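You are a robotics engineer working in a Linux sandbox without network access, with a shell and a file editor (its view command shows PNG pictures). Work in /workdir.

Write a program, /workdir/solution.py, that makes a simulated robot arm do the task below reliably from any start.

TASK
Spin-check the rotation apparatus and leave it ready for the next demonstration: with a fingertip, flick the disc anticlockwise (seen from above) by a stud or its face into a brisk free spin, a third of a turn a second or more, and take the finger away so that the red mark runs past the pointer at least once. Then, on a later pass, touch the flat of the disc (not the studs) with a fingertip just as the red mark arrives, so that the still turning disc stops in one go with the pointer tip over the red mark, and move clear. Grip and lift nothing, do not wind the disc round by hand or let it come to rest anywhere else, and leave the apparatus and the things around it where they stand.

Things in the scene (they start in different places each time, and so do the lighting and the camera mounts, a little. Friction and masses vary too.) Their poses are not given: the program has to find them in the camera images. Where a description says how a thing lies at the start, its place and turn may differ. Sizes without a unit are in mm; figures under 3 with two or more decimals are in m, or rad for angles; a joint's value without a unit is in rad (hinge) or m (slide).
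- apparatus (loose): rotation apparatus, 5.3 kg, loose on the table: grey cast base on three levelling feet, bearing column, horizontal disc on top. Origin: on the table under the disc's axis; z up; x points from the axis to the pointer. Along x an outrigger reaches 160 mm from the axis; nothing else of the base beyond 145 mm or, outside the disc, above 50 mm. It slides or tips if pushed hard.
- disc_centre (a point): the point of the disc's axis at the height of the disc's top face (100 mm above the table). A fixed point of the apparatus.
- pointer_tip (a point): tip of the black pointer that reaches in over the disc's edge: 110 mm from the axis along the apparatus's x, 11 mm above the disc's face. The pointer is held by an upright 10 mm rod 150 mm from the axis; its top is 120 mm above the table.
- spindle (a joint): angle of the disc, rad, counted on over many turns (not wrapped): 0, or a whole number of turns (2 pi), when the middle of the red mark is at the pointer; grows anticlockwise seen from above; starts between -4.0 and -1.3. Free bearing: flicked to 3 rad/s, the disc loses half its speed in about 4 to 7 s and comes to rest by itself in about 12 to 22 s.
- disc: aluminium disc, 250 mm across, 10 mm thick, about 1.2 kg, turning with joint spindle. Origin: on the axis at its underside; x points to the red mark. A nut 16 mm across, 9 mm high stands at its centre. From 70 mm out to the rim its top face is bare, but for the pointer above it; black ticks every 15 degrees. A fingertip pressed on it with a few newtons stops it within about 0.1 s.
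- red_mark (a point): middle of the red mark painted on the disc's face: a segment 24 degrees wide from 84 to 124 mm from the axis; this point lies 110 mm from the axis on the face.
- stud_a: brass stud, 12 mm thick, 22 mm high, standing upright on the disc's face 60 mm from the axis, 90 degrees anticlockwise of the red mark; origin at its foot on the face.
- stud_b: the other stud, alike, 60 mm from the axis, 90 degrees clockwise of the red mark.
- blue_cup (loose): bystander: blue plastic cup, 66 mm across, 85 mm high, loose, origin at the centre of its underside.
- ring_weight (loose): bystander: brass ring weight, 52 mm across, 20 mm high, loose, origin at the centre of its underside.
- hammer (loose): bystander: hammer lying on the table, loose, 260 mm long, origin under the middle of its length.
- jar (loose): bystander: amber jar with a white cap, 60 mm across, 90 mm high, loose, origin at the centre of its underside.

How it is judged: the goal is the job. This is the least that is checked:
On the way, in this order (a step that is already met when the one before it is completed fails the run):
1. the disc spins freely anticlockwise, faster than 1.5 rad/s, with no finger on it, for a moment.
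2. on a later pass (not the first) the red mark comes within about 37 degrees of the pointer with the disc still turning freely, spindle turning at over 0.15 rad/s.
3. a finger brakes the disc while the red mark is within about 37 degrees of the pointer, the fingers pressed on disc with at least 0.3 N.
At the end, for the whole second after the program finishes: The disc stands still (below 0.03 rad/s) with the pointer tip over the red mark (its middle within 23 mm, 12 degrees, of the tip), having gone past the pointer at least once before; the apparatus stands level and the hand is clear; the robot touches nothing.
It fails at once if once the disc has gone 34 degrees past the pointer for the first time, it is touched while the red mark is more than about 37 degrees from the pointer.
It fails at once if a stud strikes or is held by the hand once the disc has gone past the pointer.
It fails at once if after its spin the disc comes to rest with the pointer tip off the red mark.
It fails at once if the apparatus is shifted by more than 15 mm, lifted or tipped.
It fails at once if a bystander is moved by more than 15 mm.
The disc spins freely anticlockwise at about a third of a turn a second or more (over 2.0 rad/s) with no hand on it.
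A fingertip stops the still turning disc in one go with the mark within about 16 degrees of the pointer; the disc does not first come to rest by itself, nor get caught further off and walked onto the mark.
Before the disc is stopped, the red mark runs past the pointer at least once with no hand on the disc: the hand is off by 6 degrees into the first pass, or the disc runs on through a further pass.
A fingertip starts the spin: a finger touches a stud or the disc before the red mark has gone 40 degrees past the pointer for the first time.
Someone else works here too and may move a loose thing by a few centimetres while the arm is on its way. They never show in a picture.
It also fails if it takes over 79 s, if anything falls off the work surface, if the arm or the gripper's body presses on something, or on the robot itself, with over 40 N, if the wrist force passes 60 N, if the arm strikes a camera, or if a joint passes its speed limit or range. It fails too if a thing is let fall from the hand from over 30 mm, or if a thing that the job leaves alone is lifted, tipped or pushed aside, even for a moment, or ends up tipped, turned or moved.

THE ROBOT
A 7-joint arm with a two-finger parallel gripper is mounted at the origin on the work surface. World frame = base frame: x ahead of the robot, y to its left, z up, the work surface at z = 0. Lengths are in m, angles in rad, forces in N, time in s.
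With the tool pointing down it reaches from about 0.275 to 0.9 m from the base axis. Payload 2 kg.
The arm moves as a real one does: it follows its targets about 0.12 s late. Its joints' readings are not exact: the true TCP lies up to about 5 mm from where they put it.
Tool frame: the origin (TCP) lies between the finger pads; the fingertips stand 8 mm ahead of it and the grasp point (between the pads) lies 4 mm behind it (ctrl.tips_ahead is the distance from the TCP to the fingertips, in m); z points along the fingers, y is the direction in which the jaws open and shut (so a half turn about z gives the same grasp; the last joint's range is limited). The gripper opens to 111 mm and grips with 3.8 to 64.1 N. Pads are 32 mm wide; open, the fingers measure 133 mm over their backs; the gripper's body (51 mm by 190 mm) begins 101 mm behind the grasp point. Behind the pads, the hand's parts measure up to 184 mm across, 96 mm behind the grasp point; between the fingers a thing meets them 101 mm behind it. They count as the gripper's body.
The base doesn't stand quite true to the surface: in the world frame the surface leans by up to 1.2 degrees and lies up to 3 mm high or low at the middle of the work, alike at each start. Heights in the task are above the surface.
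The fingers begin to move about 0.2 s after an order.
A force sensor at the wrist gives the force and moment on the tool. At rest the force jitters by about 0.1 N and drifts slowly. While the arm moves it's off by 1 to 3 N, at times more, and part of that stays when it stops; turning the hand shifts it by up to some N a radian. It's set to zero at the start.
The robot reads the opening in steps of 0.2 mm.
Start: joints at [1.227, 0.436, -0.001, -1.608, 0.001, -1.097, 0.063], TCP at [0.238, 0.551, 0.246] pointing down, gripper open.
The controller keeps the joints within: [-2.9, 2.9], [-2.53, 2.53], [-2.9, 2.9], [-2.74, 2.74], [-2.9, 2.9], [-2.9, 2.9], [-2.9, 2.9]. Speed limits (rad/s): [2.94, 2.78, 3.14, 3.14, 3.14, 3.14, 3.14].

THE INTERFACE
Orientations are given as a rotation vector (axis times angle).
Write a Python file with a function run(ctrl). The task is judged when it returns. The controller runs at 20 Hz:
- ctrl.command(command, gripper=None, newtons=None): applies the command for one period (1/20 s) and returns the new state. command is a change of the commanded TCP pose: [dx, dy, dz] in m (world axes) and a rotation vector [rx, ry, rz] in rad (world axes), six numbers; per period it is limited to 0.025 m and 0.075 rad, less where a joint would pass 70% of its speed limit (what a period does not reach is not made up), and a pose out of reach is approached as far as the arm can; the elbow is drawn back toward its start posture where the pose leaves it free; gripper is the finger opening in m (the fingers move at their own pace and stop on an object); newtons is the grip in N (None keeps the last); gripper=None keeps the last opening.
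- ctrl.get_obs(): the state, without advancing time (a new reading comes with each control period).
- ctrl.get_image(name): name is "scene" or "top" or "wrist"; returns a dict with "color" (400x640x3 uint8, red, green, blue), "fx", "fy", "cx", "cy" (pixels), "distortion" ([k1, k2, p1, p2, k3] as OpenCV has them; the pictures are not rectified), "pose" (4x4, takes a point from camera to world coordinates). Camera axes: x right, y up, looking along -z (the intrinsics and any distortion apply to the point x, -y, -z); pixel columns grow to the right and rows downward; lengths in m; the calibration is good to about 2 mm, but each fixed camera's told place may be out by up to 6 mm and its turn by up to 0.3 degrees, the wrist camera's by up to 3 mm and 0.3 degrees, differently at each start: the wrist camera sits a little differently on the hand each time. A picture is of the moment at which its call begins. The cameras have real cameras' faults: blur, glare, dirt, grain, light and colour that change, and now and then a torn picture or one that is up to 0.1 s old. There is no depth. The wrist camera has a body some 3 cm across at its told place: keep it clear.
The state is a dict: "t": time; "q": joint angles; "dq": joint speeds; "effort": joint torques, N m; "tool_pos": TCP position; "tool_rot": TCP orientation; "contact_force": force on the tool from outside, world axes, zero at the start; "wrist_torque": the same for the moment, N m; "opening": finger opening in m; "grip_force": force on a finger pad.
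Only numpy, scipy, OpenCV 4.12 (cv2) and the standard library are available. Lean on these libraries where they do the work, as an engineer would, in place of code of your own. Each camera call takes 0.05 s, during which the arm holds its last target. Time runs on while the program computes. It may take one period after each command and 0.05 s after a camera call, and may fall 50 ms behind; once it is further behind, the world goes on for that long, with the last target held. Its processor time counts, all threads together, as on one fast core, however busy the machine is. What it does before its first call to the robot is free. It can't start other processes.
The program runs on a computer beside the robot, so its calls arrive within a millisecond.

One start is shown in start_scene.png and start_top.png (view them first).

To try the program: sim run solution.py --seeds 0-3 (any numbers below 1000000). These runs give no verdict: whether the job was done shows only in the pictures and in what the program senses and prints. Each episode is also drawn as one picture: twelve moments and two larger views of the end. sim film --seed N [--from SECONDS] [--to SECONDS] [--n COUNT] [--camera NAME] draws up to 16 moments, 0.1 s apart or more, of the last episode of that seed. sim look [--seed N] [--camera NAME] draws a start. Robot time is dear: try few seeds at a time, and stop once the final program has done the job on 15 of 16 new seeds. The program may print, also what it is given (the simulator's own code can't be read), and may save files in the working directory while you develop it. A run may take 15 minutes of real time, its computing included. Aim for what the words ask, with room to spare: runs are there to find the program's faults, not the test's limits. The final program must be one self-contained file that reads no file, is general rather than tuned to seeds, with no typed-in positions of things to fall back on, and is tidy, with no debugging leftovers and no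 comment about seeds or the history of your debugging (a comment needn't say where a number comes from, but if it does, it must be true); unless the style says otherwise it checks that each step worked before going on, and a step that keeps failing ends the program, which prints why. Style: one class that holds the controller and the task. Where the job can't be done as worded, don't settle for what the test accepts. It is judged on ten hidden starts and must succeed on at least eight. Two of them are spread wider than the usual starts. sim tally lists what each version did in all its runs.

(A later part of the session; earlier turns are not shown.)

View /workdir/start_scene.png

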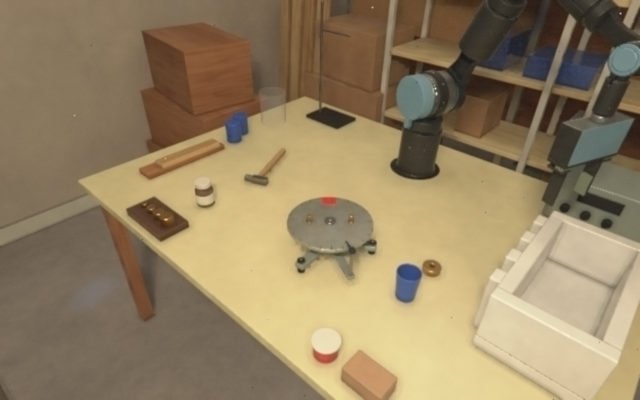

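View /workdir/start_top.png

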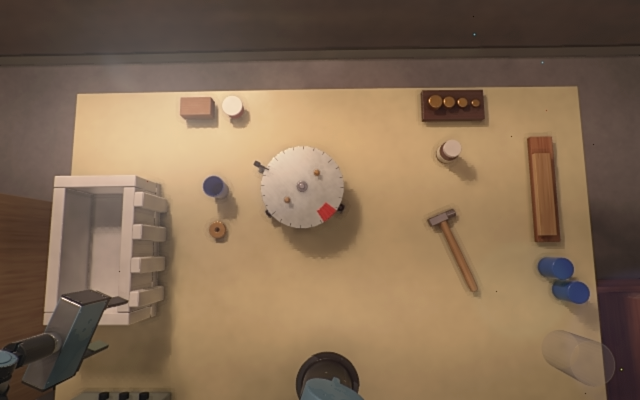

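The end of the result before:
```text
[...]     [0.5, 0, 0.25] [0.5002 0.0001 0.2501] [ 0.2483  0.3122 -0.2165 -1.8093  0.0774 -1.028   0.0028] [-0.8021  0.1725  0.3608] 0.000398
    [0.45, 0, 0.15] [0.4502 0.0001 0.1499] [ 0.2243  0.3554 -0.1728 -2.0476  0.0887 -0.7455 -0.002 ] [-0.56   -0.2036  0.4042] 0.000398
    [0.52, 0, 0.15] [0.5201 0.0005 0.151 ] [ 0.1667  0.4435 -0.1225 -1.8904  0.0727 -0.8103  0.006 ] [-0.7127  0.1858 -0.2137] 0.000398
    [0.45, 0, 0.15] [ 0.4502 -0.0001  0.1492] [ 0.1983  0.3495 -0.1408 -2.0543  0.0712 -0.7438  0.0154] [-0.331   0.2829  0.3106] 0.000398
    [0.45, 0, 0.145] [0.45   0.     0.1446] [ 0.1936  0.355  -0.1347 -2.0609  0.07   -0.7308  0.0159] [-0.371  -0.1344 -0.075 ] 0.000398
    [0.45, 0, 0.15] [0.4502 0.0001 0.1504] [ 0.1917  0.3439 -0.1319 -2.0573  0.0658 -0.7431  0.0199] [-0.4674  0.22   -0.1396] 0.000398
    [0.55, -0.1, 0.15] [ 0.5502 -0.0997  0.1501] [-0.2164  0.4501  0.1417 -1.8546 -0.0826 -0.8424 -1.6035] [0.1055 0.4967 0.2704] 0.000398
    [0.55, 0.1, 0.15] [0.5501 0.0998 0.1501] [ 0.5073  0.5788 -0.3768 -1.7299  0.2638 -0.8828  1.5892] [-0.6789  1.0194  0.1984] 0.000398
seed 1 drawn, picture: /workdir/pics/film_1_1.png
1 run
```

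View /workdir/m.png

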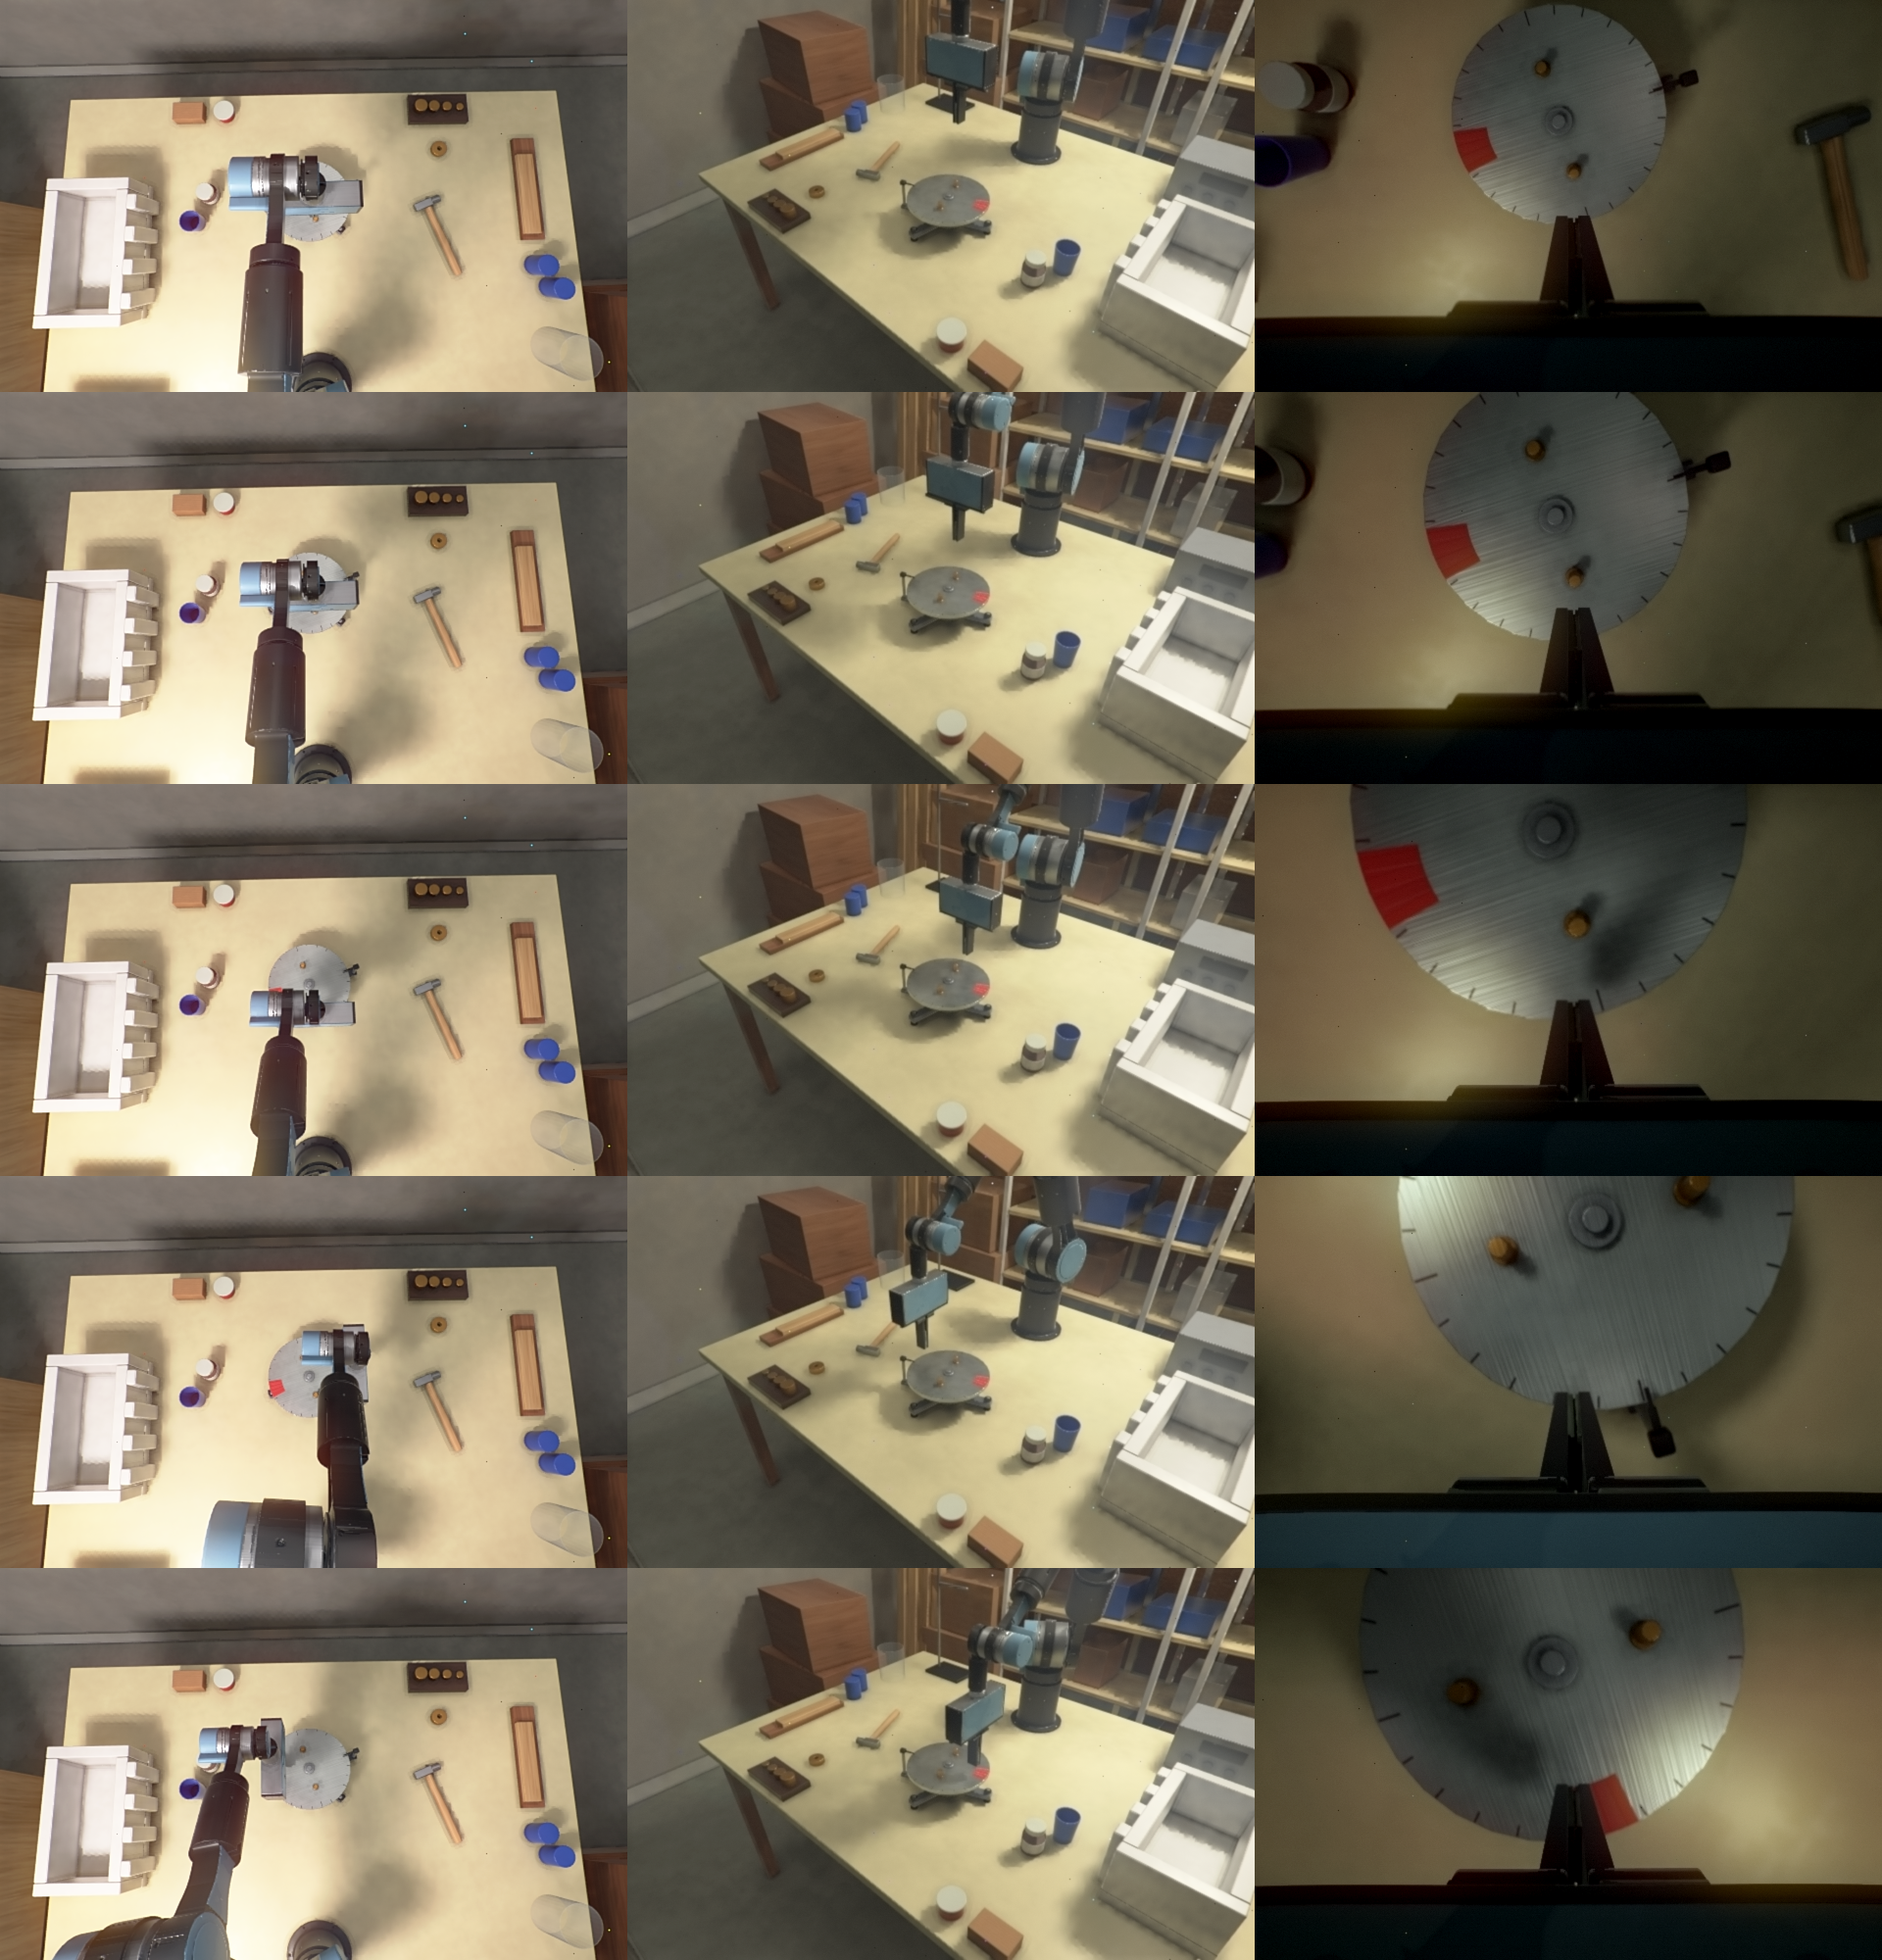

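```bash
cd /workdir; python3 -c "
import pickle,cv2,numpy as np
np.set_printoptions(precision=2,suppress=True,linewidth=150)
log,ims=pickle.load(open('d/ex1.pkl','rb'))
for o,P in log[142:208]: print(round(o['t'],3),P*1e3,(o['tool_pos']-P)*1e3,o['contact_force'])
print([ (i[2]['t']) for i in ims])
a=ims[5][3]['color'][0:240,180:480,::-1];b=ims[14][3]['color'][160:400,230:530,::-1]
cv2.imwrite('m.png',cv2.resize((np.hstack([a,b])/255.)**.6*255,None,fx=3,fy=3,interpolation=cv2.INTER_CUBIC))"
```

View /workdir/m.png

```text
7.6 [450.   0. 150.] [ 0.35  0.18 -0.21] [-0.58  0.2   0.19]
7.65 [450.   0. 150.] [ 0.26  0.13 -0.2 ] [-0.57  0.    0.11]
7.7 [450.   0. 150.] [ 0.19  0.1  -0.15] [-0.48 -0.06  0.18]
7.75 [450.   0. 150.] [ 0.17  0.08 -0.09] [-0.56 -0.2   0.4 ]
7.95 [453.01   0.   150.  ] [-2.86  0.    0.07] [-0.47  0.02  0.24]
8.0 [460.94   0.   150.  ] [-10.51  -0.03   0.15] [-1.57  0.17  0.25]
8.05 [472.15   0.   150.  ] [-19.28   0.1    0.72] [-3.07  0.6  -0.51]
8.1 [485.   0. 150.] [-25.64   0.41   1.69] [-3.1   0.18  0.46]
8.15 [497.85   0.   150.  ] [-27.88   0.69   2.47] [-1.37 -0.39  0.47]
8.2 [509.06   0.   150.  ] [-26.27   0.81   2.65] [-0.73  1.4  -0.37]
8.25 [516.99   0.   150.  ] [-21.19   0.69   2.16] [-0.85  0.37  0.21]
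8.3 [520.   0. 150.] [-12.7    0.4    1.13] [0.31 0.89 0.8 ]
8.35 [520.   0. 150.] [-4.27  0.01 -0.17] [ 0.85  0.14 -0.04]
8.4 [520.   0. 150.] [-0.11 -0.4  -1.4 ] [ 1.67  0.23 -0.08]
8.45 [520.   0. 150.] [ 0.28 -0.69 -2.02] [ 0.42  0.29 -0.86]
8.5 [520.   0. 150.] [-0.4  -0.74 -1.68] [-0.55  0.13 -0.29]
8.55 [520.   0. 150.] [-0.55 -0.54 -0.8 ] [-0.8   0.35  0.07]
8.6 [520.   0. 150.] [-0.36 -0.16  0.14] [-0.83  0.6  -0.1 ]
8.65 [520.   0. 150.] [-0.09  0.22  0.84] [-0.7   0.26  0.05]
8.7 [520.   0. 150.] [0.1  0.47 1.14] [-0.69  0.2   0.11]
8.75 [520.   0. 150.] [0.16 0.55 1.11] [-0.42  0.15  0.08]
8.8 [520.   0. 150.] [0.14 0.51 0.98] [-0.71  0.19 -0.21]
8.85 [516.99   0.   150.  ] [3.11 0.4  0.86] [-0.29  0.19  0.15]
8.9 [509.06   0.   150.  ] [10.24  0.22  0.46] [0.12 0.   0.2 ]
8.95 [497.85   0.   150.  ] [18.66 -0.01 -0.43] [ 1.14 -0.17 -0.18]
9.0 [485.   0. 150.] [25.03 -0.05 -1.58] [ 1.48 -0.27 -0.49]
9.05 [472.15   0.   150.  ] [27.51 -0.25 -2.33] [ 1.66  0.13 -0.68]
9.1 [460.94   0.   150.  ] [26.09 -0.55 -2.36] [-0.4  -0.44 -0.48]
9.15 [453.01   0.   150.  ] [21.05 -0.7  -1.74] [-0.74  0.05  0.41]
9.2 [450.   0. 150.] [12.55 -0.62 -0.73] [-1.27  0.31  0.48]
9.25 [450.   0. 150.] [ 4.07 -0.31  0.4 ] [-1.96  0.34  0.3 ]
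9.3 [450.   0. 150.] [-0.09  0.1   1.45] [-2.08  0.63  0.28]
9.35 [450.   0. 150.] [-0.42  0.41  2.  ] [-1.29  0.42  0.45]
9.4 [450.   0. 150.] [0.32 0.39 1.73] [-0.33  0.44  0.01]
9.45 [450.   0. 150.] [0.5  0.2  0.96] [-0.31  0.19  0.14]
9.5 [450.   0. 150.] [ 0.28 -0.1   0.11] [-0.26  0.12 -0.22]
9.55 [450.   0. 150.] [ 0.09 -0.32 -0.5 ] [-0.19  0.36  0.07]
9.6 [450.   0. 150.] [ 0.05 -0.33 -0.75] [-0.24  0.28  0.13]
9.65 [450.   0. 150.] [ 0.12 -0.23 -0.79] [-0.26  0.14  0.17]
9.7 [450.   0. 150.] [ 0.22 -0.1  -0.83] [-0.33  0.28  0.31]
9.75 [450.   0. 145.] [ 0.31 -0.01  4.14] [-0.63  0.25  0.54]
9.8 [450.   0. 145.] [0.98 0.05 3.74] [-0.66 -0.07  1.34]
9.85 [450.   0. 145.] [1.43 0.03 2.37] [-0.32  0.05  0.28]
9.9 [450.   0. 145.] [ 0.82 -0.02  0.97] [-0.73  0.05 -0.33]
9.95 [450.   0. 145.] [ 0.15 -0.06  0.11] [-0.86  0.04 -0.43]
10.0 [450.   0. 145.] [-0.03 -0.06 -0.2 ] [-0.57  0.04 -0.42]
10.05 [450.   0. 145.] [ 0.08 -0.03 -0.23] [-0.43  0.19  0.08]
10.1 [450.   0. 145.] [ 0.14  0.03 -0.25] [-0.58  0.13 -0.27]
10.15 [450.   0. 145.] [ 0.16  0.03 -0.28] [-0.4   0.03 -0.02]
10.2 [450.   0. 145.] [ 0.09  0.03 -0.35] [-0.23 -0.13  0.14]
10.25 [450.   0. 145.] [ 0.02  0.03 -0.41] [-0.37 -0.13 -0.07]
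10.3 [450.   0. 150.] [-0.04  0.02 -5.46] [-0.53 -0.04 -0.33]
10.35 [450.   0. 150.] [-0.34 -0.08 -4.87] [-0.34 -0.29 -0.59]
10.4 [450.   0. 150.] [-1.03 -0.19 -3.13] [-0.54  0.13 -0.19]
10.45 [450.   0. 150.] [-0.71 -0.17 -1.28] [-0.39  0.37  0.83]
10.5 [450.   0. 150.] [-0.04 -0.14 -0.04] [-0.03  0.25  0.46]
10.55 [450.   0. 150.] [ 0.26 -0.06  0.49] [-0.16  0.28  0.14]
10.6 [450.   0. 150.] [0.2  0.04 0.5 ] [-0.21  0.23 -0.28]
10.65 [450.   0. 150.] [0.17 0.1  0.48] [-0.43  0.37 -0.04]
10.7 [450.   0. 150.] [0.18 0.12 0.47] [-0.36  0.29 -0.01]
10.75 [450.   0. 150.] [0.2  0.1  0.46] [-0.23  0.42 -0.08]
10.8 [450.   0. 150.] [0.21 0.07 0.44] [-0.47  0.22 -0.14]
10.85 [450.18  -0.18 150.  ] [0.05 0.22 0.43] [-0.42  0.39 -0.1 ]
10.9 [450.72  -0.73 150.  ] [-0.47  0.72  0.42] [-0.21  0.32  0.06]
10.95 [451.6  -1.6 150. ] [-1.29  1.45  0.37] [-0.41  0.58  0.06]
11.0 [452.8  -2.8 150. ] [-2.11  2.29  0.32] [-0.57 -0.06 -0.1 ]
[0.0, 0.05, 0.1, 4.45, 4.5, 4.55, 6.1, 6.15, 6.2, 7.75, 7.8, 7.85, 13.3, 13.35, 13.4, 17.45, 17.5, 17.55]
[ WARN:0@0.041] global loadsave.cpp:1063 imwrite_ Unsupported depth image for selected encoder is fallbacked to CV_8U.
```

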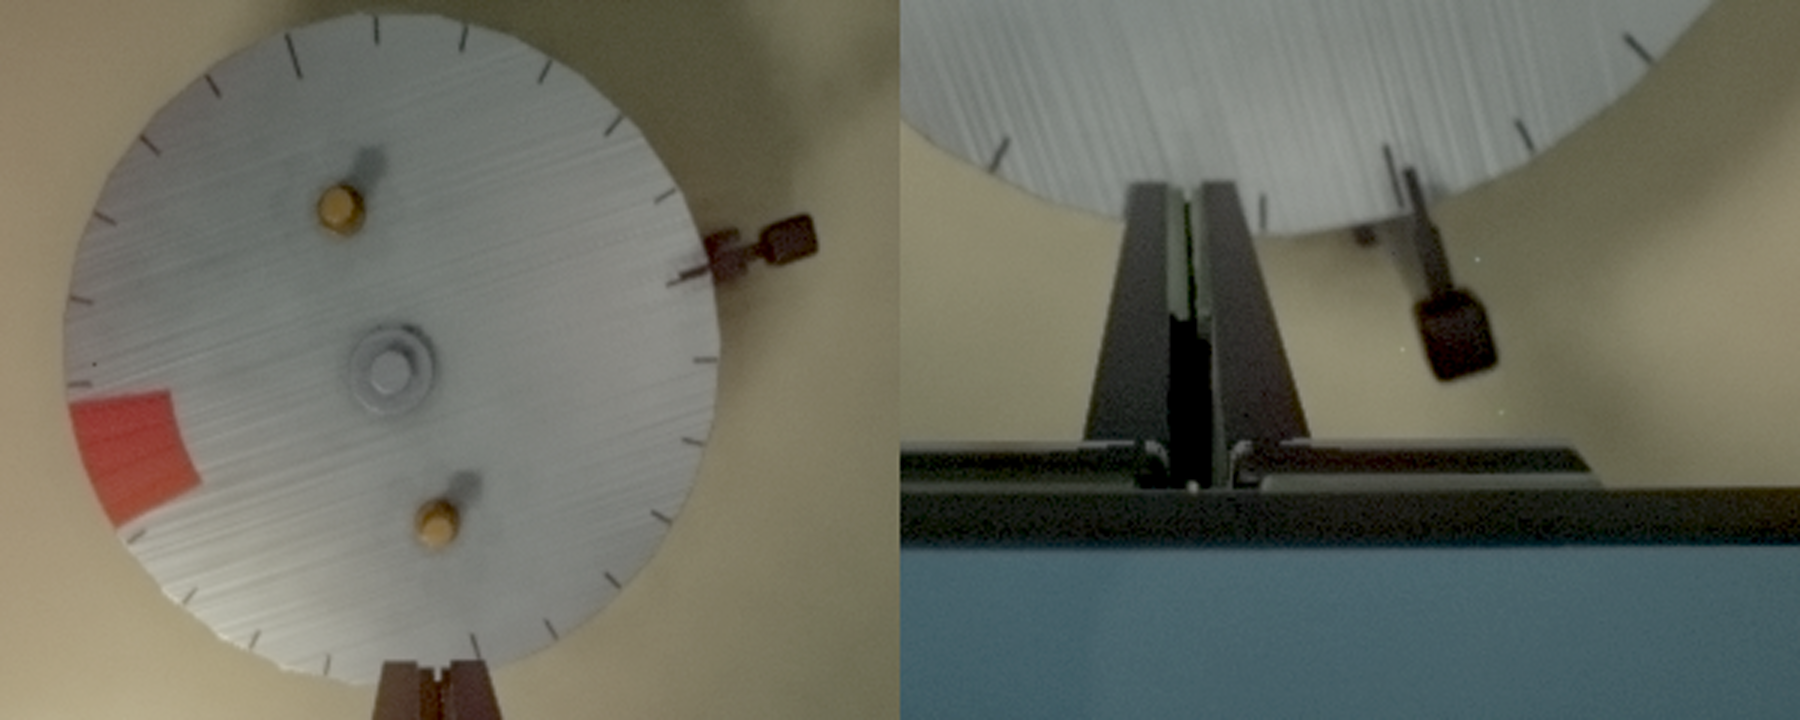

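```bash
cd /workdir; cat > solution.py <<'E'
"""Spin-check of the rotation apparatus: flick the disc, let it run, stop it on the pointer.

The shut gripper serves as one fingertip. The wrist camera measures the disc, a light touch on the
resting disc measures the height of its face, and a friction model fitted to sightings of the red
mark tells when to brake.
"""
import cv2
import numpy as np
from scipy.ndimage import gaussian_filter1d, uniform_filter1d
from scipy.optimize import least_squares
from scipy.spatial.transform import Rotation

TURN = 2 * np.pi
PERIOD = 0.05

# The apparatus (m, rad)
FACE_HEIGHT = 0.100
DISC_RADIUS = 0.125
MARK_WIDTH = np.radians(24)
STUD_ORBIT = 0.060
STUD_RADIUS = 0.006
POINTER_BLADE = 0.011                 # above the face
POINTER_TOP = 0.020

# The hand; heights are those of the fingertips above the face
FINGER_HALF_THICKNESS = 0.012
YAW_LIMIT = np.radians(120)
SURVEY_HEIGHT = 0.27
SURVEY_SETBACK = 0.045                # puts the whole disc in the wrist camera's view
SAFE_HEIGHT = 0.045                   # clear of the studs and the pointer
MOVED = 0.012                         # a shift beyond this is not calibration error

# The flick
FLICK_HEIGHT = 0.011
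FLICK_GAP = 0.008
FLICK_HALF_ARC = np.radians(25)
FLICK_SPEED = 0.25
BRISK = TURN / 3

# The stop
BRAKE_ORBIT = 0.100
BRAKE_BEARING = np.radians(-100)      # from the pointer: the camera sees the mark coming
BRAKE_YAW = np.radians(45)
HOVER_HEIGHT = 0.005
DIVE_SPEED = 0.035
PRESS_DEPTH = 0.0015
ARM_LAG = 0.11
SKID_TIME = 0.04                      # the disc runs on as if for this long after the touch
SLOWEST_PASS = 0.6                    # rad/s; a pass slower than this is not waited for
TOUCH_FORCE = 2.5

ATTEMPTS = 3


class Failure(Exception):
    """A step could not be done; the message says why."""


class SpinCheck:
    def __init__(self, ctrl):
        self.ctrl = ctrl
        self.obs = ctrl.get_obs()
        self.target = np.array(self.obs["tool_pos"], float)
        self.attitude = Rotation.from_rotvec(self.obs["tool_rot"])
        heading = self.attitude.apply([1, 0, 0])
        self.yaw = np.arctan2(heading[1], heading[0])
        self.hand_mask = None
        self.centre = None            # middle of the disc's face
        self.pointer = None           # world bearings from the centre
        self.mark = None
        self.brake_point = None       # TCP position at which the fingertip meets the face
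        self.brake_yaw = None
        self.brake_centre = None      # the centre as seen from above the brake point
        self.release_time = None

    # ---- The task ----

    def run(self):
        try:
            self.find_apparatus()
            self.start_spin()
            self.stop_spin()
            self.check_result()
        except Failure as failure:
            print(f"Gave up: {failure}")
            if self.centre is not None:
                self.rise(SURVEY_HEIGHT / 2)

    def find_apparatus(self):
        """Locate the disc roughly with the top camera and carry the hand to that height."""
        for _ in range(2 * ATTEMPTS):
            frame = self.picture("top")
            centre = self.find_disc(frame, self.view_centre(frame), reach=0.45)
            if centre is not None and self.find_mark(frame, centre, slack=8) is not None:
                break
        else:
            raise Failure("the top camera shows no disc with a red mark")
        self.centre = np.append(centre[:2], FACE_HEIGHT)
        self.rise(SURVEY_HEIGHT - 0.05, settle=0)
        self.hand_mask = self.outline_hand()

    def survey(self):
        """Measure the centre, the pointer and the mark from above; two pictures must agree."""
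        for yaw in (0, 0, np.pi / 2, -np.pi / 2):
            self.move(self.over(self.centre - SURVEY_SETBACK * self.unit(yaw), SURVEY_HEIGHT), yaw)
            aimed_at, previous = self.centre, None
            for _ in range(2 * ATTEMPTS):
                frame = self.picture("wrist")
                centre = self.find_disc(frame, self.centre, reach=0.12)
                if centre is None:
                    continue
                self.centre = centre
                if np.linalg.norm((centre - aimed_at)[:2]) > 2 * MOVED:
                    break
                pointer, mark = self.find_pointer(frame, centre), self.find_mark(frame, centre)
                if pointer is None or mark is None:
                    continue
                if previous and np.abs(self.wrap(np.subtract((pointer, mark), previous))).max() < 0.015:
                    self.pointer, self.mark = pointer, mark
                    return
                previous = (pointer, mark)
        raise Failure("the wrist camera shows no resting disc with its mark and pointer")

    def start_spin(self):
        """Gauge the face and flick, starting over if the apparatus is moved meanwhile."""
        self.survey()
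        for _ in range(ATTEMPTS):
            gauged_at = self.centre
            gauged = self.gauge_face()
            self.survey()
            if not gauged or np.linalg.norm((self.centre - gauged_at)[:2]) > MOVED / 3:
                continue
            if self.flick():
                return
            self.survey()
        raise Failure("the apparatus did not stay where it was measured")

    def gauge_face(self):
        """Touch the resting disc lightly where it is to be braked. False if it is not there."""
        self.brake_yaw = np.clip(self.wrap(self.pointer + BRAKE_YAW), -YAW_LIMIT, YAW_LIMIT)
        offset = BRAKE_ORBIT * self.unit(self.pointer + BRAKE_BEARING)
        self.move(self.over(self.centre + offset, SAFE_HEIGHT), self.brake_yaw)
        centre = self.confirm_centre(self.centre)
        if centre is None:
            return False
        self.brake_centre = centre
        expected = centre + offset + [0, 0, self.ctrl.tips_ahead]
        self.move(expected + [0, 0, 0.012])
        free = self.mean_push()
        while self.obs["contact_force"][2] - free < TOUCH_FORCE:
            if self.target[2] < expected[2] - 0.015:
                raise Failure("the fingertip did not meet the disc's face")
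            self.step(self.target - [0, 0, 0.008 * PERIOD])
        self.brake_point = np.append(expected[:2], self.obs["tool_pos"][2])
        self.lift_off()
        return True

    def flick(self):
        """Drive a stud along a short chord and lift away. False if the apparatus has moved."""
        yaw = self.mark + FLICK_HALF_ARC + np.pi / 2
        options = [y for y in self.wrap(yaw + np.array([0, np.pi])) if abs(y) <= YAW_LIMIT]
        yaw = min(options, key=lambda y: abs(y - self.brake_yaw))
        outward, along = -self.unit(yaw), self.unit(yaw - np.pi / 2)
        run_up = STUD_ORBIT * np.sin(FLICK_HALF_ARC) + STUD_RADIUS + FINGER_HALF_THICKNESS + FLICK_GAP
        offset = STUD_ORBIT * np.cos(FLICK_HALF_ARC / 2) * outward - run_up * along
        self.move(self.over(self.centre + offset, SAFE_HEIGHT), yaw)
        centre = self.confirm_centre(self.centre)
        if centre is None:
            return False
        self.move(np.append((centre + offset)[:2], self.brake_point[2] + FLICK_HEIGHT), settle=0.15)

        for share in (0.08, 0.2, 0.35, 0.5, 0.65, 0.8, 0.95, 1.0):
            self.step(self.target + share * FLICK_SPEED * PERIOD * along)
        self.release_time = self.obs["t"] + ARM_LAG
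        for share, lift in zip((0.75, 0.45, 0.2, 0, 0, 0), (0.06, 0.16, 0.24, 0.26, 0.19, 0.09)):
            self.step(self.target + share * FLICK_SPEED * PERIOD * along
                      + [0, 0, lift * (SAFE_HEIGHT - FLICK_HEIGHT)])
        return True

    def stop_spin(self):
        """Hover over the bare face, wait for the right pass and press the fingertip down."""
        self.move(self.brake_point + [0, 0, SAFE_HEIGHT], self.brake_yaw, settle=0.25)
        centre = self.confirm_centre(self.brake_centre, within=np.inf)
        if centre is not None and np.linalg.norm((centre - self.brake_centre)[:2]) > MOVED / 3:
            self.brake_point[:2] += (centre - self.brake_centre)[:2]
            self.brake_centre = centre
        self.move(self.brake_point + [0, 0, HOVER_HEIGHT], settle=0.15)

        dive_time = self.await_pass()
        free = self.obs["contact_force"][2]
        depth = 0.0
        while depth < HOVER_HEIGHT + PRESS_DEPTH:
            depth = np.clip((self.obs["t"] + PERIOD - dive_time) * DIVE_SPEED, 0, HOVER_HEIGHT + PRESS_DEPTH)
            self.step(self.brake_point + [0, 0, HOVER_HEIGHT - depth])
        self.hold(0.2)
        for _ in range(8):
            if self.obs["contact_force"][2] - free > TOUCH_FORCE:
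                break
            self.step(self.target - [0, 0, 0.0005])
        else:
            raise Failure("the fingertip did not meet the turning disc")
        self.hold(0.6)
        self.lift_off()

    def await_pass(self):
        """Follow the mark until the last brisk enough pass is near; return when to start the dive."""
        lead = HOVER_HEIGHT / DIVE_SPEED + ARM_LAG + SKID_TIME
        times, angles = [], []
        last_seen, model, arrival = self.obs["t"], None, None
        while arrival is None or arrival - lead - self.obs["t"] > PERIOD:
            frame = self.picture("wrist")
            bearing = self.find_mark(frame, self.brake_centre)
            if bearing is None:
                if frame["t"] - last_seen > 10:
                    raise Failure("the red mark does not come by")
                continue
            last_seen = frame["t"]
            # The disc only turns forward; the margin allows for late pictures.
            floor = angles[-1] - 1.0 if angles else 0.0
            times.append(frame["t"] - self.release_time)
            angles.append(floor + (bearing - self.pointer - floor) % TURN)
            if times[-1] - times[0] > 3 and np.ptp(angles) < 0.1:
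                raise Failure("the flick did not set the disc spinning")
            if len(times) >= 8 and np.ptp(angles) > 0.5:
                model = self.fit_coast(np.array(times), np.array(angles), model)
                arrival = self.release_time + self.choose_pass(model, times[-1] + lead - PERIOD)
        spin = self.coast(model, 0.0)[1]
        print(f"Spun to {spin:.2f} rad/s; braking {arrival - self.release_time:.1f} s later "
              f"at {self.coast(model, arrival - self.release_time)[1]:.2f} rad/s")
        if spin < BRISK:
            print("The spin was slower than a third of a turn a second")
        return arrival - lead

    def check_result(self):
        """Move clear and measure where the mark came to rest."""
        self.survey()
        error = self.wrap(self.mark - self.pointer)
        if abs(error) > MARK_WIDTH / 2:
            raise Failure(f"the mark stopped {np.degrees(error):+.1f} degrees from the pointer")
        print(f"Done: the mark rests {np.degrees(error):+.1f} degrees from the pointer")

    # ---- The coasting disc ----

    @staticmethod
    def coast(model, t):
        """Angle and speed at time t after the flick, under dry and viscous friction."""
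        angle, speed, dry, viscous = model
        bias = dry / viscous
        decay = np.exp(-viscous * t)
        return angle + (speed + bias) * (1 - decay) / viscous - bias * t, (speed + bias) * decay - bias

    def fit_coast(self, times, angles, guess):
        """Fit the friction model, discounting late or torn pictures."""
        typical = np.array([0.08, 0.085])     # halves 3 rad/s in about 5.5 s and stops it in 17 s

        def residuals(model):
            misfit = (self.coast(model, times)[0] - angles) / 0.015
            return np.append(misfit, (model[2:] - typical) / 0.05)

        if guess is None:
            speed = np.median(np.diff(angles) / np.diff(times))
            guess = [angles[0] - speed * times[0], speed, *typical]
        bounds = ([-np.inf, -np.inf, 0.01, 0.01], [np.inf, np.inf, 0.5, 0.5])
        return least_squares(residuals, guess, bounds=bounds, loss="soft_l1", x_scale="jac", max_nfev=25).x

    def choose_pass(self, model, earliest):
        """Time of the last pass that the disc will safely reach, or else of the next one."""
        times = earliest + np.arange(0, 40, 0.01)
        angles, speeds = self.coast(model, times)
        angles = angles[speeds > 0]
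        passes = TURN * np.arange(np.ceil(angles[0] / TURN), angles[-1] / TURN) if len(angles) else []
        if len(passes) == 0:
            return np.inf
        arrivals = np.interp(passes, angles, times[:len(angles)])
        brisk = arrivals[self.coast(model, arrivals)[1] > SLOWEST_PASS]
        return brisk[-1] if len(brisk) else arrivals[0]

    # ---- Motion ----

    def step(self, position, yaw=None):
        """Command a TCP position, tool pointing down, for one period."""
        self.yaw = self.yaw if yaw is None else yaw
        attitude = Rotation.from_euler("xz", [np.pi, self.yaw])
        command = np.append(position - self.target, (attitude * self.attitude.inv()).as_rotvec())
        self.obs = self.ctrl.command(command, gripper=0.0, newtons=30)
        self.target, self.attitude = np.array(position), attitude

    def hold(self, seconds):
        for _ in range(round(seconds / PERIOD)):
            self.step(self.target)

    def move(self, goal, yaw=None, speed=0.35, settle=0.4):
        """Move smoothly along a line, with the given top speed, and check the arrival."""
        start, start_yaw = self.target, self.yaw
        turn = 0.0 if yaw is None else yaw - start_yaw
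        distance = np.linalg.norm(goal - start)
        seconds = max(np.pi / 2 * max(distance / speed, abs(turn) / 1.25), 2.6 * np.sqrt(distance))
        count = max(int(np.ceil(seconds / PERIOD)), 1)
        for share in (1 - np.cos(np.pi * np.arange(1, count + 1) / count)) / 2:
            self.step(start + share * (goal - start), start_yaw + share * turn)
        self.hold(settle)
        if settle and np.linalg.norm(self.obs["tool_pos"] - goal) > 0.008:
            raise Failure(f"the arm did not reach {np.round(goal, 3)}")

    def rise(self, height, settle=0.0):
        goal = self.over(self.target, height)
        if goal[2] > self.target[2]:
            self.move(goal, settle=settle)

    def lift_off(self):
        """Leave the face slowly, so as not to set the disc turning, and rise clear of the studs."""
        self.move(self.brake_point + [0, 0, 0.002], speed=0.006, settle=0)
        self.rise(SAFE_HEIGHT)

    def mean_push(self):
        """Upward force on the tool, averaged at a standstill."""
        readings = []
        for _ in range(4):
            self.step(self.target)
            readings.append(self.obs["contact_force"][2])
        return np.mean(readings)

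    def over(self, point, height):
        """TCP position that has the fingertips over a point, at a height above the face."""
        return np.append(point[:2], self.centre[2] + height + self.ctrl.tips_ahead)

    @staticmethod
    def unit(bearing):
        return np.stack([np.cos(bearing), np.sin(bearing), np.zeros_like(bearing)], axis=-1)

    @staticmethod
    def wrap(angle):
        return (angle + np.pi) % TURN - np.pi

    # ---- Vision ----

    def picture(self, name):
        """A camera frame with its time, its OpenCV camera model and a mask of what is in view."""
        frame = dict(self.ctrl.get_image(name))
        self.obs = self.ctrl.get_obs()
        pose = np.asarray(frame["pose"])
        frame["t"] = self.obs["t"] - PERIOD
        frame["eye"] = pose[:3, 3]
        frame["to_camera"] = (pose[:3, :3] * [1, -1, -1]).T
        frame["matrix"] = np.array([[frame["fx"], 0, frame["cx"]], [0, frame["fy"], frame["cy"]], [0, 0, 1]])
        masked = name == "wrist" and self.hand_mask is not None
        frame["mask"] = self.hand_mask if masked else np.ones(frame["color"].shape[:2], np.uint8)
        return frame

    @staticmethod
    def project(frame, points):
        rays = (points.reshape(-1, 3) - frame["eye"]) @ frame["to_camera"].T
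        pixels, _ = cv2.projectPoints(rays, np.zeros(3), np.zeros(3), frame["matrix"],
                                      np.asarray(frame["distortion"], float))
        return pixels.reshape(*points.shape[:-1], 2).astype(np.float32)

    @staticmethod
    def look_up(frame, pixels):
        """Colours at pixel positions, and whether each is in view."""
        colours = cv2.remap(frame["color"], pixels, None, cv2.INTER_LINEAR, borderMode=cv2.BORDER_REPLICATE)
        return colours.astype(np.float32), cv2.remap(frame["mask"], pixels, None, cv2.INTER_NEAREST) > 0

    def polar(self, frame, centre, bearings, radii):
        """Colours and visibility round a centre: one row per bearing, one column per radius."""
        points = centre + self.unit(bearings)[:, None] * radii[:, None]
        return self.look_up(frame, self.project(frame, points))

    @staticmethod
    def view_centre(frame):
        axis = frame["to_camera"][2]
        return frame["eye"] + axis * (FACE_HEIGHT - frame["eye"][2]) / axis[2]

    def outline_hand(self):
        """Mask of the wrist picture that is zero where the shut fingers and the body hide the scene."""
        self.hold(0.3)
        frame = self.picture("wrist")
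        tool = Rotation.from_rotvec(self.obs["tool_rot"])
        corners = [(x, y, z) for x in (-0.02, 0.02) for y, z in
                   ((-0.016, 0.012), (0.016, 0.012), (-0.024, -0.10), (0.024, -0.10))]
        fingers = self.project(frame, tool.apply(corners) + self.obs["tool_pos"])
        body = self.project(frame, tool.apply([[0.03, 0, -0.10]]) + self.obs["tool_pos"])
        mask = frame["mask"].copy()
        cv2.fillConvexPoly(mask, cv2.convexHull(fingers.astype(np.int32)), 0)
        mask[int(body[0, 1]):] = 0
        return mask

    def find_disc(self, frame, near, reach):
        """Centre of the disc's face within reach of a point, or None."""
        cell = 0.0025
        half = int((reach + DISC_RADIUS) / cell)
        corner = near - [half * cell, half * cell, 0]
        to_ray = frame["to_camera"] @ np.column_stack([[cell, 0, 0], [0, cell, 0], corner - frame["eye"]])
        pixels, _ = cv2.initUndistortRectifyMap(frame["matrix"], np.asarray(frame["distortion"], float),
                                                np.linalg.inv(to_ray), np.eye(3), (2 * half, 2 * half), cv2.CV_32FC2)
        plan, visible = self.look_up(frame, pixels)
        plan = cv2.GaussianBlur(self.edge_channels(plan), None, 1.0)
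        gx, gy = cv2.Sobel(plan, -1, 1, 0) / 8, cv2.Sobel(plan, -1, 0, 1) / 8
        weight = cv2.erode(visible.astype(np.float32), np.ones((5, 5))) / ((gx**2 + gy**2).sum(2) + 0.02**2)

        # Edges vote for centres that lie one radius away along their normal.
        size = int(DISC_RADIUS / cell) + 6
        y, x = np.mgrid[-size:size + 1, -size:size + 1]
        ring = np.exp(-0.5 * ((np.hypot(x, y) - DISC_RADIUS / cell) / 1.5)**2)
        doubled = 2 * np.arctan2(y, x)
        votes = sum(cv2.filter2D(field.sum(2) * weight, -1, ring * wave, borderType=cv2.BORDER_CONSTANT)
                    for field, wave in ((gx**2 - gy**2, np.cos(doubled)), (2 * gx * gy, np.sin(doubled))))
        column, row = cv2.minMaxLoc(votes)[3]
        centre = corner + [column * cell, row * cell, 0]
        centre, _ = self.fit_rim(frame, centre, window=0.010)
        centre, support = self.fit_rim(frame, centre, window=0.006)
        return centre if support > 0.28 and abs(centre[2] - FACE_HEIGHT) < 0.04 else None

    @staticmethod
    def edge_channels(colours):
        """Log brightness and two colour contrasts; the contrasts count more, as shadows leave them be."""
        mix = np.array([[1 / 3, 1 / 3, 1 / 3], [1.5, -1.5, 0], [1, 1, -2]], np.float32)
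        return cv2.transform(np.log(colours + 12), mix)

    def fit_rim(self, frame, centre, window):
        """Refine the centre, height included, on the rim; also the share of the rim that fits."""
        bearings = np.linspace(0, TURN, 120, endpoint=False)
        radii = DISC_RADIUS + np.linspace(-window, window, 25)
        colours, visible = self.polar(frame, centre, bearings, radii)
        slope = np.linalg.norm(gaussian_filter1d(self.edge_channels(colours), 1.5, axis=1, order=1), axis=2)
        peak = slope.argmax(1)
        usable = visible.all(1) & (peak > 1) & (peak < len(radii) - 2)
        if usable.sum() < 20:
            return centre, 0.0
        eye = frame["eye"]
        rays = (centre + self.unit(bearings) * radii[peak, None] - eye)[usable]

        def misfit(c):
            points = eye + rays * (c[2] - eye[2]) / rays[:, 2:]
            return np.linalg.norm(points - c, axis=1) - DISC_RADIUS

        fit = least_squares(misfit, centre, loss="cauchy", f_scale=0.001, x_scale=0.001, max_nfev=20)
        return fit.x, np.sum(np.abs(fit.fun) < 0.002) / len(bearings)

    def confirm_centre(self, expected, within=MOVED):
        """The centre as seen from here, or None if the disc is not where it is expected."""
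        previous = None
        for _ in range(2 * ATTEMPTS):
            centre = self.find_disc(self.picture("wrist"), expected, reach=0.07)
            if centre is None:
                continue
            if previous is not None and np.linalg.norm(centre - previous) < 0.002:
                return centre if np.linalg.norm((centre - expected)[:2]) < within else None
            previous = centre
        return None

    def find_mark(self, frame, centre, slack=3):
        """Bearing of the red mark, or None unless its whole width (give or take slack degrees) shows."""
        bearings = np.radians(np.arange(360))
        colours, visible = self.polar(frame, centre, bearings, np.linspace(0.090, 0.112, 7))
        red, green = colours[..., 0], colours[..., 1]
        visible = visible.all(1)
        if visible.sum() < 60:
            return None
        redness = np.median((red - green) / (red + green + 10), axis=1)
        redness = np.where(visible, redness - np.median(redness[visible]), 0)
        level = uniform_filter1d(redness, 18, mode="wrap")
        peak = level.argmax()
        if level[peak] < 0.1:
            return None
        offsets = np.arange(-25, 26)
        span = (peak + offsets) % 360
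        cover = np.clip(2.5 * redness[span] / level[peak] - 0.75, 0, 1)
        middle = cover @ offsets / cover.sum()
        whole = visible[span][np.abs(offsets - middle) < np.degrees(MARK_WIDTH) / 2 + 2].all()
        if not whole or abs(cover.sum() - np.degrees(MARK_WIDTH)) > slack:
            return None
        return np.radians(peak + middle)

    def find_pointer(self, frame, centre):
        """Bearing of the pointer: a narrow dark bar from its blade out to the top of its rod."""
        bearings = np.radians(np.arange(0, 360, 0.5))
        contrasts = []
        for height, radii, width in ((POINTER_BLADE, np.linspace(0.114, 0.140, 8), 3),
                                     (POINTER_TOP, np.linspace(0.145, 0.155, 5), 9)):
            colours, visible = self.polar(frame, centre + [0, 0, height], bearings, radii)
            shade = uniform_filter1d(np.log(colours.mean(2) + 8), width, axis=0, mode="wrap")
            flanks = np.minimum(np.roll(shade, 14, axis=0), np.roll(shade, -14, axis=0))
            contrasts.append(np.where(visible.all(1), (flanks - shade).mean(1), 0).clip(0))
        score = np.sqrt(contrasts[0] * contrasts[1])
        peak = score.argmax()
        offsets = self.wrap(bearings - bearings[peak])
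        close = np.abs(offsets) < np.radians(6)
        if score[peak] < max(0.15, 2 * score[~close].max()):
            return None
        weights = (score[close] - score[peak] / 2).clip(0)
        return self.wrap(bearings[peak] + weights @ offsets[close] / weights.sum())


def run(ctrl):
    SpinCheck(ctrl).run()
E
cat > off.py <<'E'
import pickle,cv2,numpy as np,time
from solution import *
np.set_printoptions(precision=4,suppress=True,linewidth=150)
log,ims=pickle.load(open('d/ex1.pkl','rb'))
class C:
    tips_ahead=.008
    def get_obs(s): return s.cur[2]
    def get_image(s,n): return s.cur[3]
    def command(s,*a,**k): return s.cur[2]
c=C();c.cur=ims[5];S=SpinCheck(c);S.hand_mask=S.outline_hand()
cv2.imwrite('m.png',np.uint8((ims[14][3]['color'][...,::-1]/255)**.5*255*(.5+.5*S.hand_mask[...,None])))
def go(n,near,reach):
    f=S.picture(n);t=time.process_time()
    ce=S.find_disc(f,S.view_centre(f) if near is None else near,reach);t1=time.process_time()
    if ce is None: print(n,None);return
    m=S.find_mark(f,ce,8 if n=='top' else 3);t2=time.process_time();p=S.find_pointer(f,ce)
    print(n,ce,S.fit_rim(f,ce,.006)[1],m and np.degrees(m),p and np.degrees(p),t1-t,t2-t1)
c.cur=ims[0];go('top',None,.45)
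for i in range(5,18,3): c.cur=ims[i];go('wrist',np.array([.55,0,.1]),.1)
for i in range(1,7):
    c.cur=(0,0,ims[0][2],dict(ims[0][3],color=cv2.imread(f'pics/look_{i}.png')[...,::-1].copy()));go('top',None,.45)
E
python3 off.py
```

View /workdir/m.png

```text
top [0.5581 0.0276 0.0904] 0.9166666666666666 107.98893024434764 -71.92327925858079 0.05404187000000005 0.000930700000000062
wrist [0.5619 0.0162 0.1015] 0.8166666666666667 107.38092265927388 -72.13919654088062 0.011965970000000103 0.0008088699999999616
wrist [0.5619 0.0166 0.1022] 0.675 107.24416989249741 -72.16807452456874 0.011883639999999973 0.0008145699999999589
wrist [0.5622 0.0168 0.1027] 0.49166666666666664 107.41520432834466 None 0.011191460000000042 0.0007216699999998966
wrist [0.563  0.0128 0.1023] 0.475 None None 0.011454000000000075 0.0006641199999999348
wrist [0.5654 0.0178 0.103 ] 0.49166666666666664 None None 0.011336890000000155 0.0006962900000000438
top [0.5581 0.0276 0.0904] 0.9166666666666666 107.98893024434764 -71.92327925858079 0.03608794000000004 0.0008090000000000597
top [0.5718 0.0652 0.0989] 0.9083333333333333 230.9864457392301 6.6937080639013855 0.036068199999999884 0.0007949600000001222
top [ 0.5831 -0.0046  0.0987] 0.8833333333333333 57.84019688704419 -88.74747992175712 0.03404604 0.0007611100000000093
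top [0.5936 0.1072 0.0841] 0.95 126.61547265328076 -98.81133492428751 0.0353869 0.000777730000000032
top [ 0.5691 -0.011   0.1076] 0.8833333333333333 41.265752048298815 -99.44863108912833 0.03509393999999988 0.0008381800000001327
top [0.5389 0.0174 0.1104] 0.9333333333333333 202.81506785821588 -81.12937585537755 0.03779648000000013 0.0008609499999998604
```

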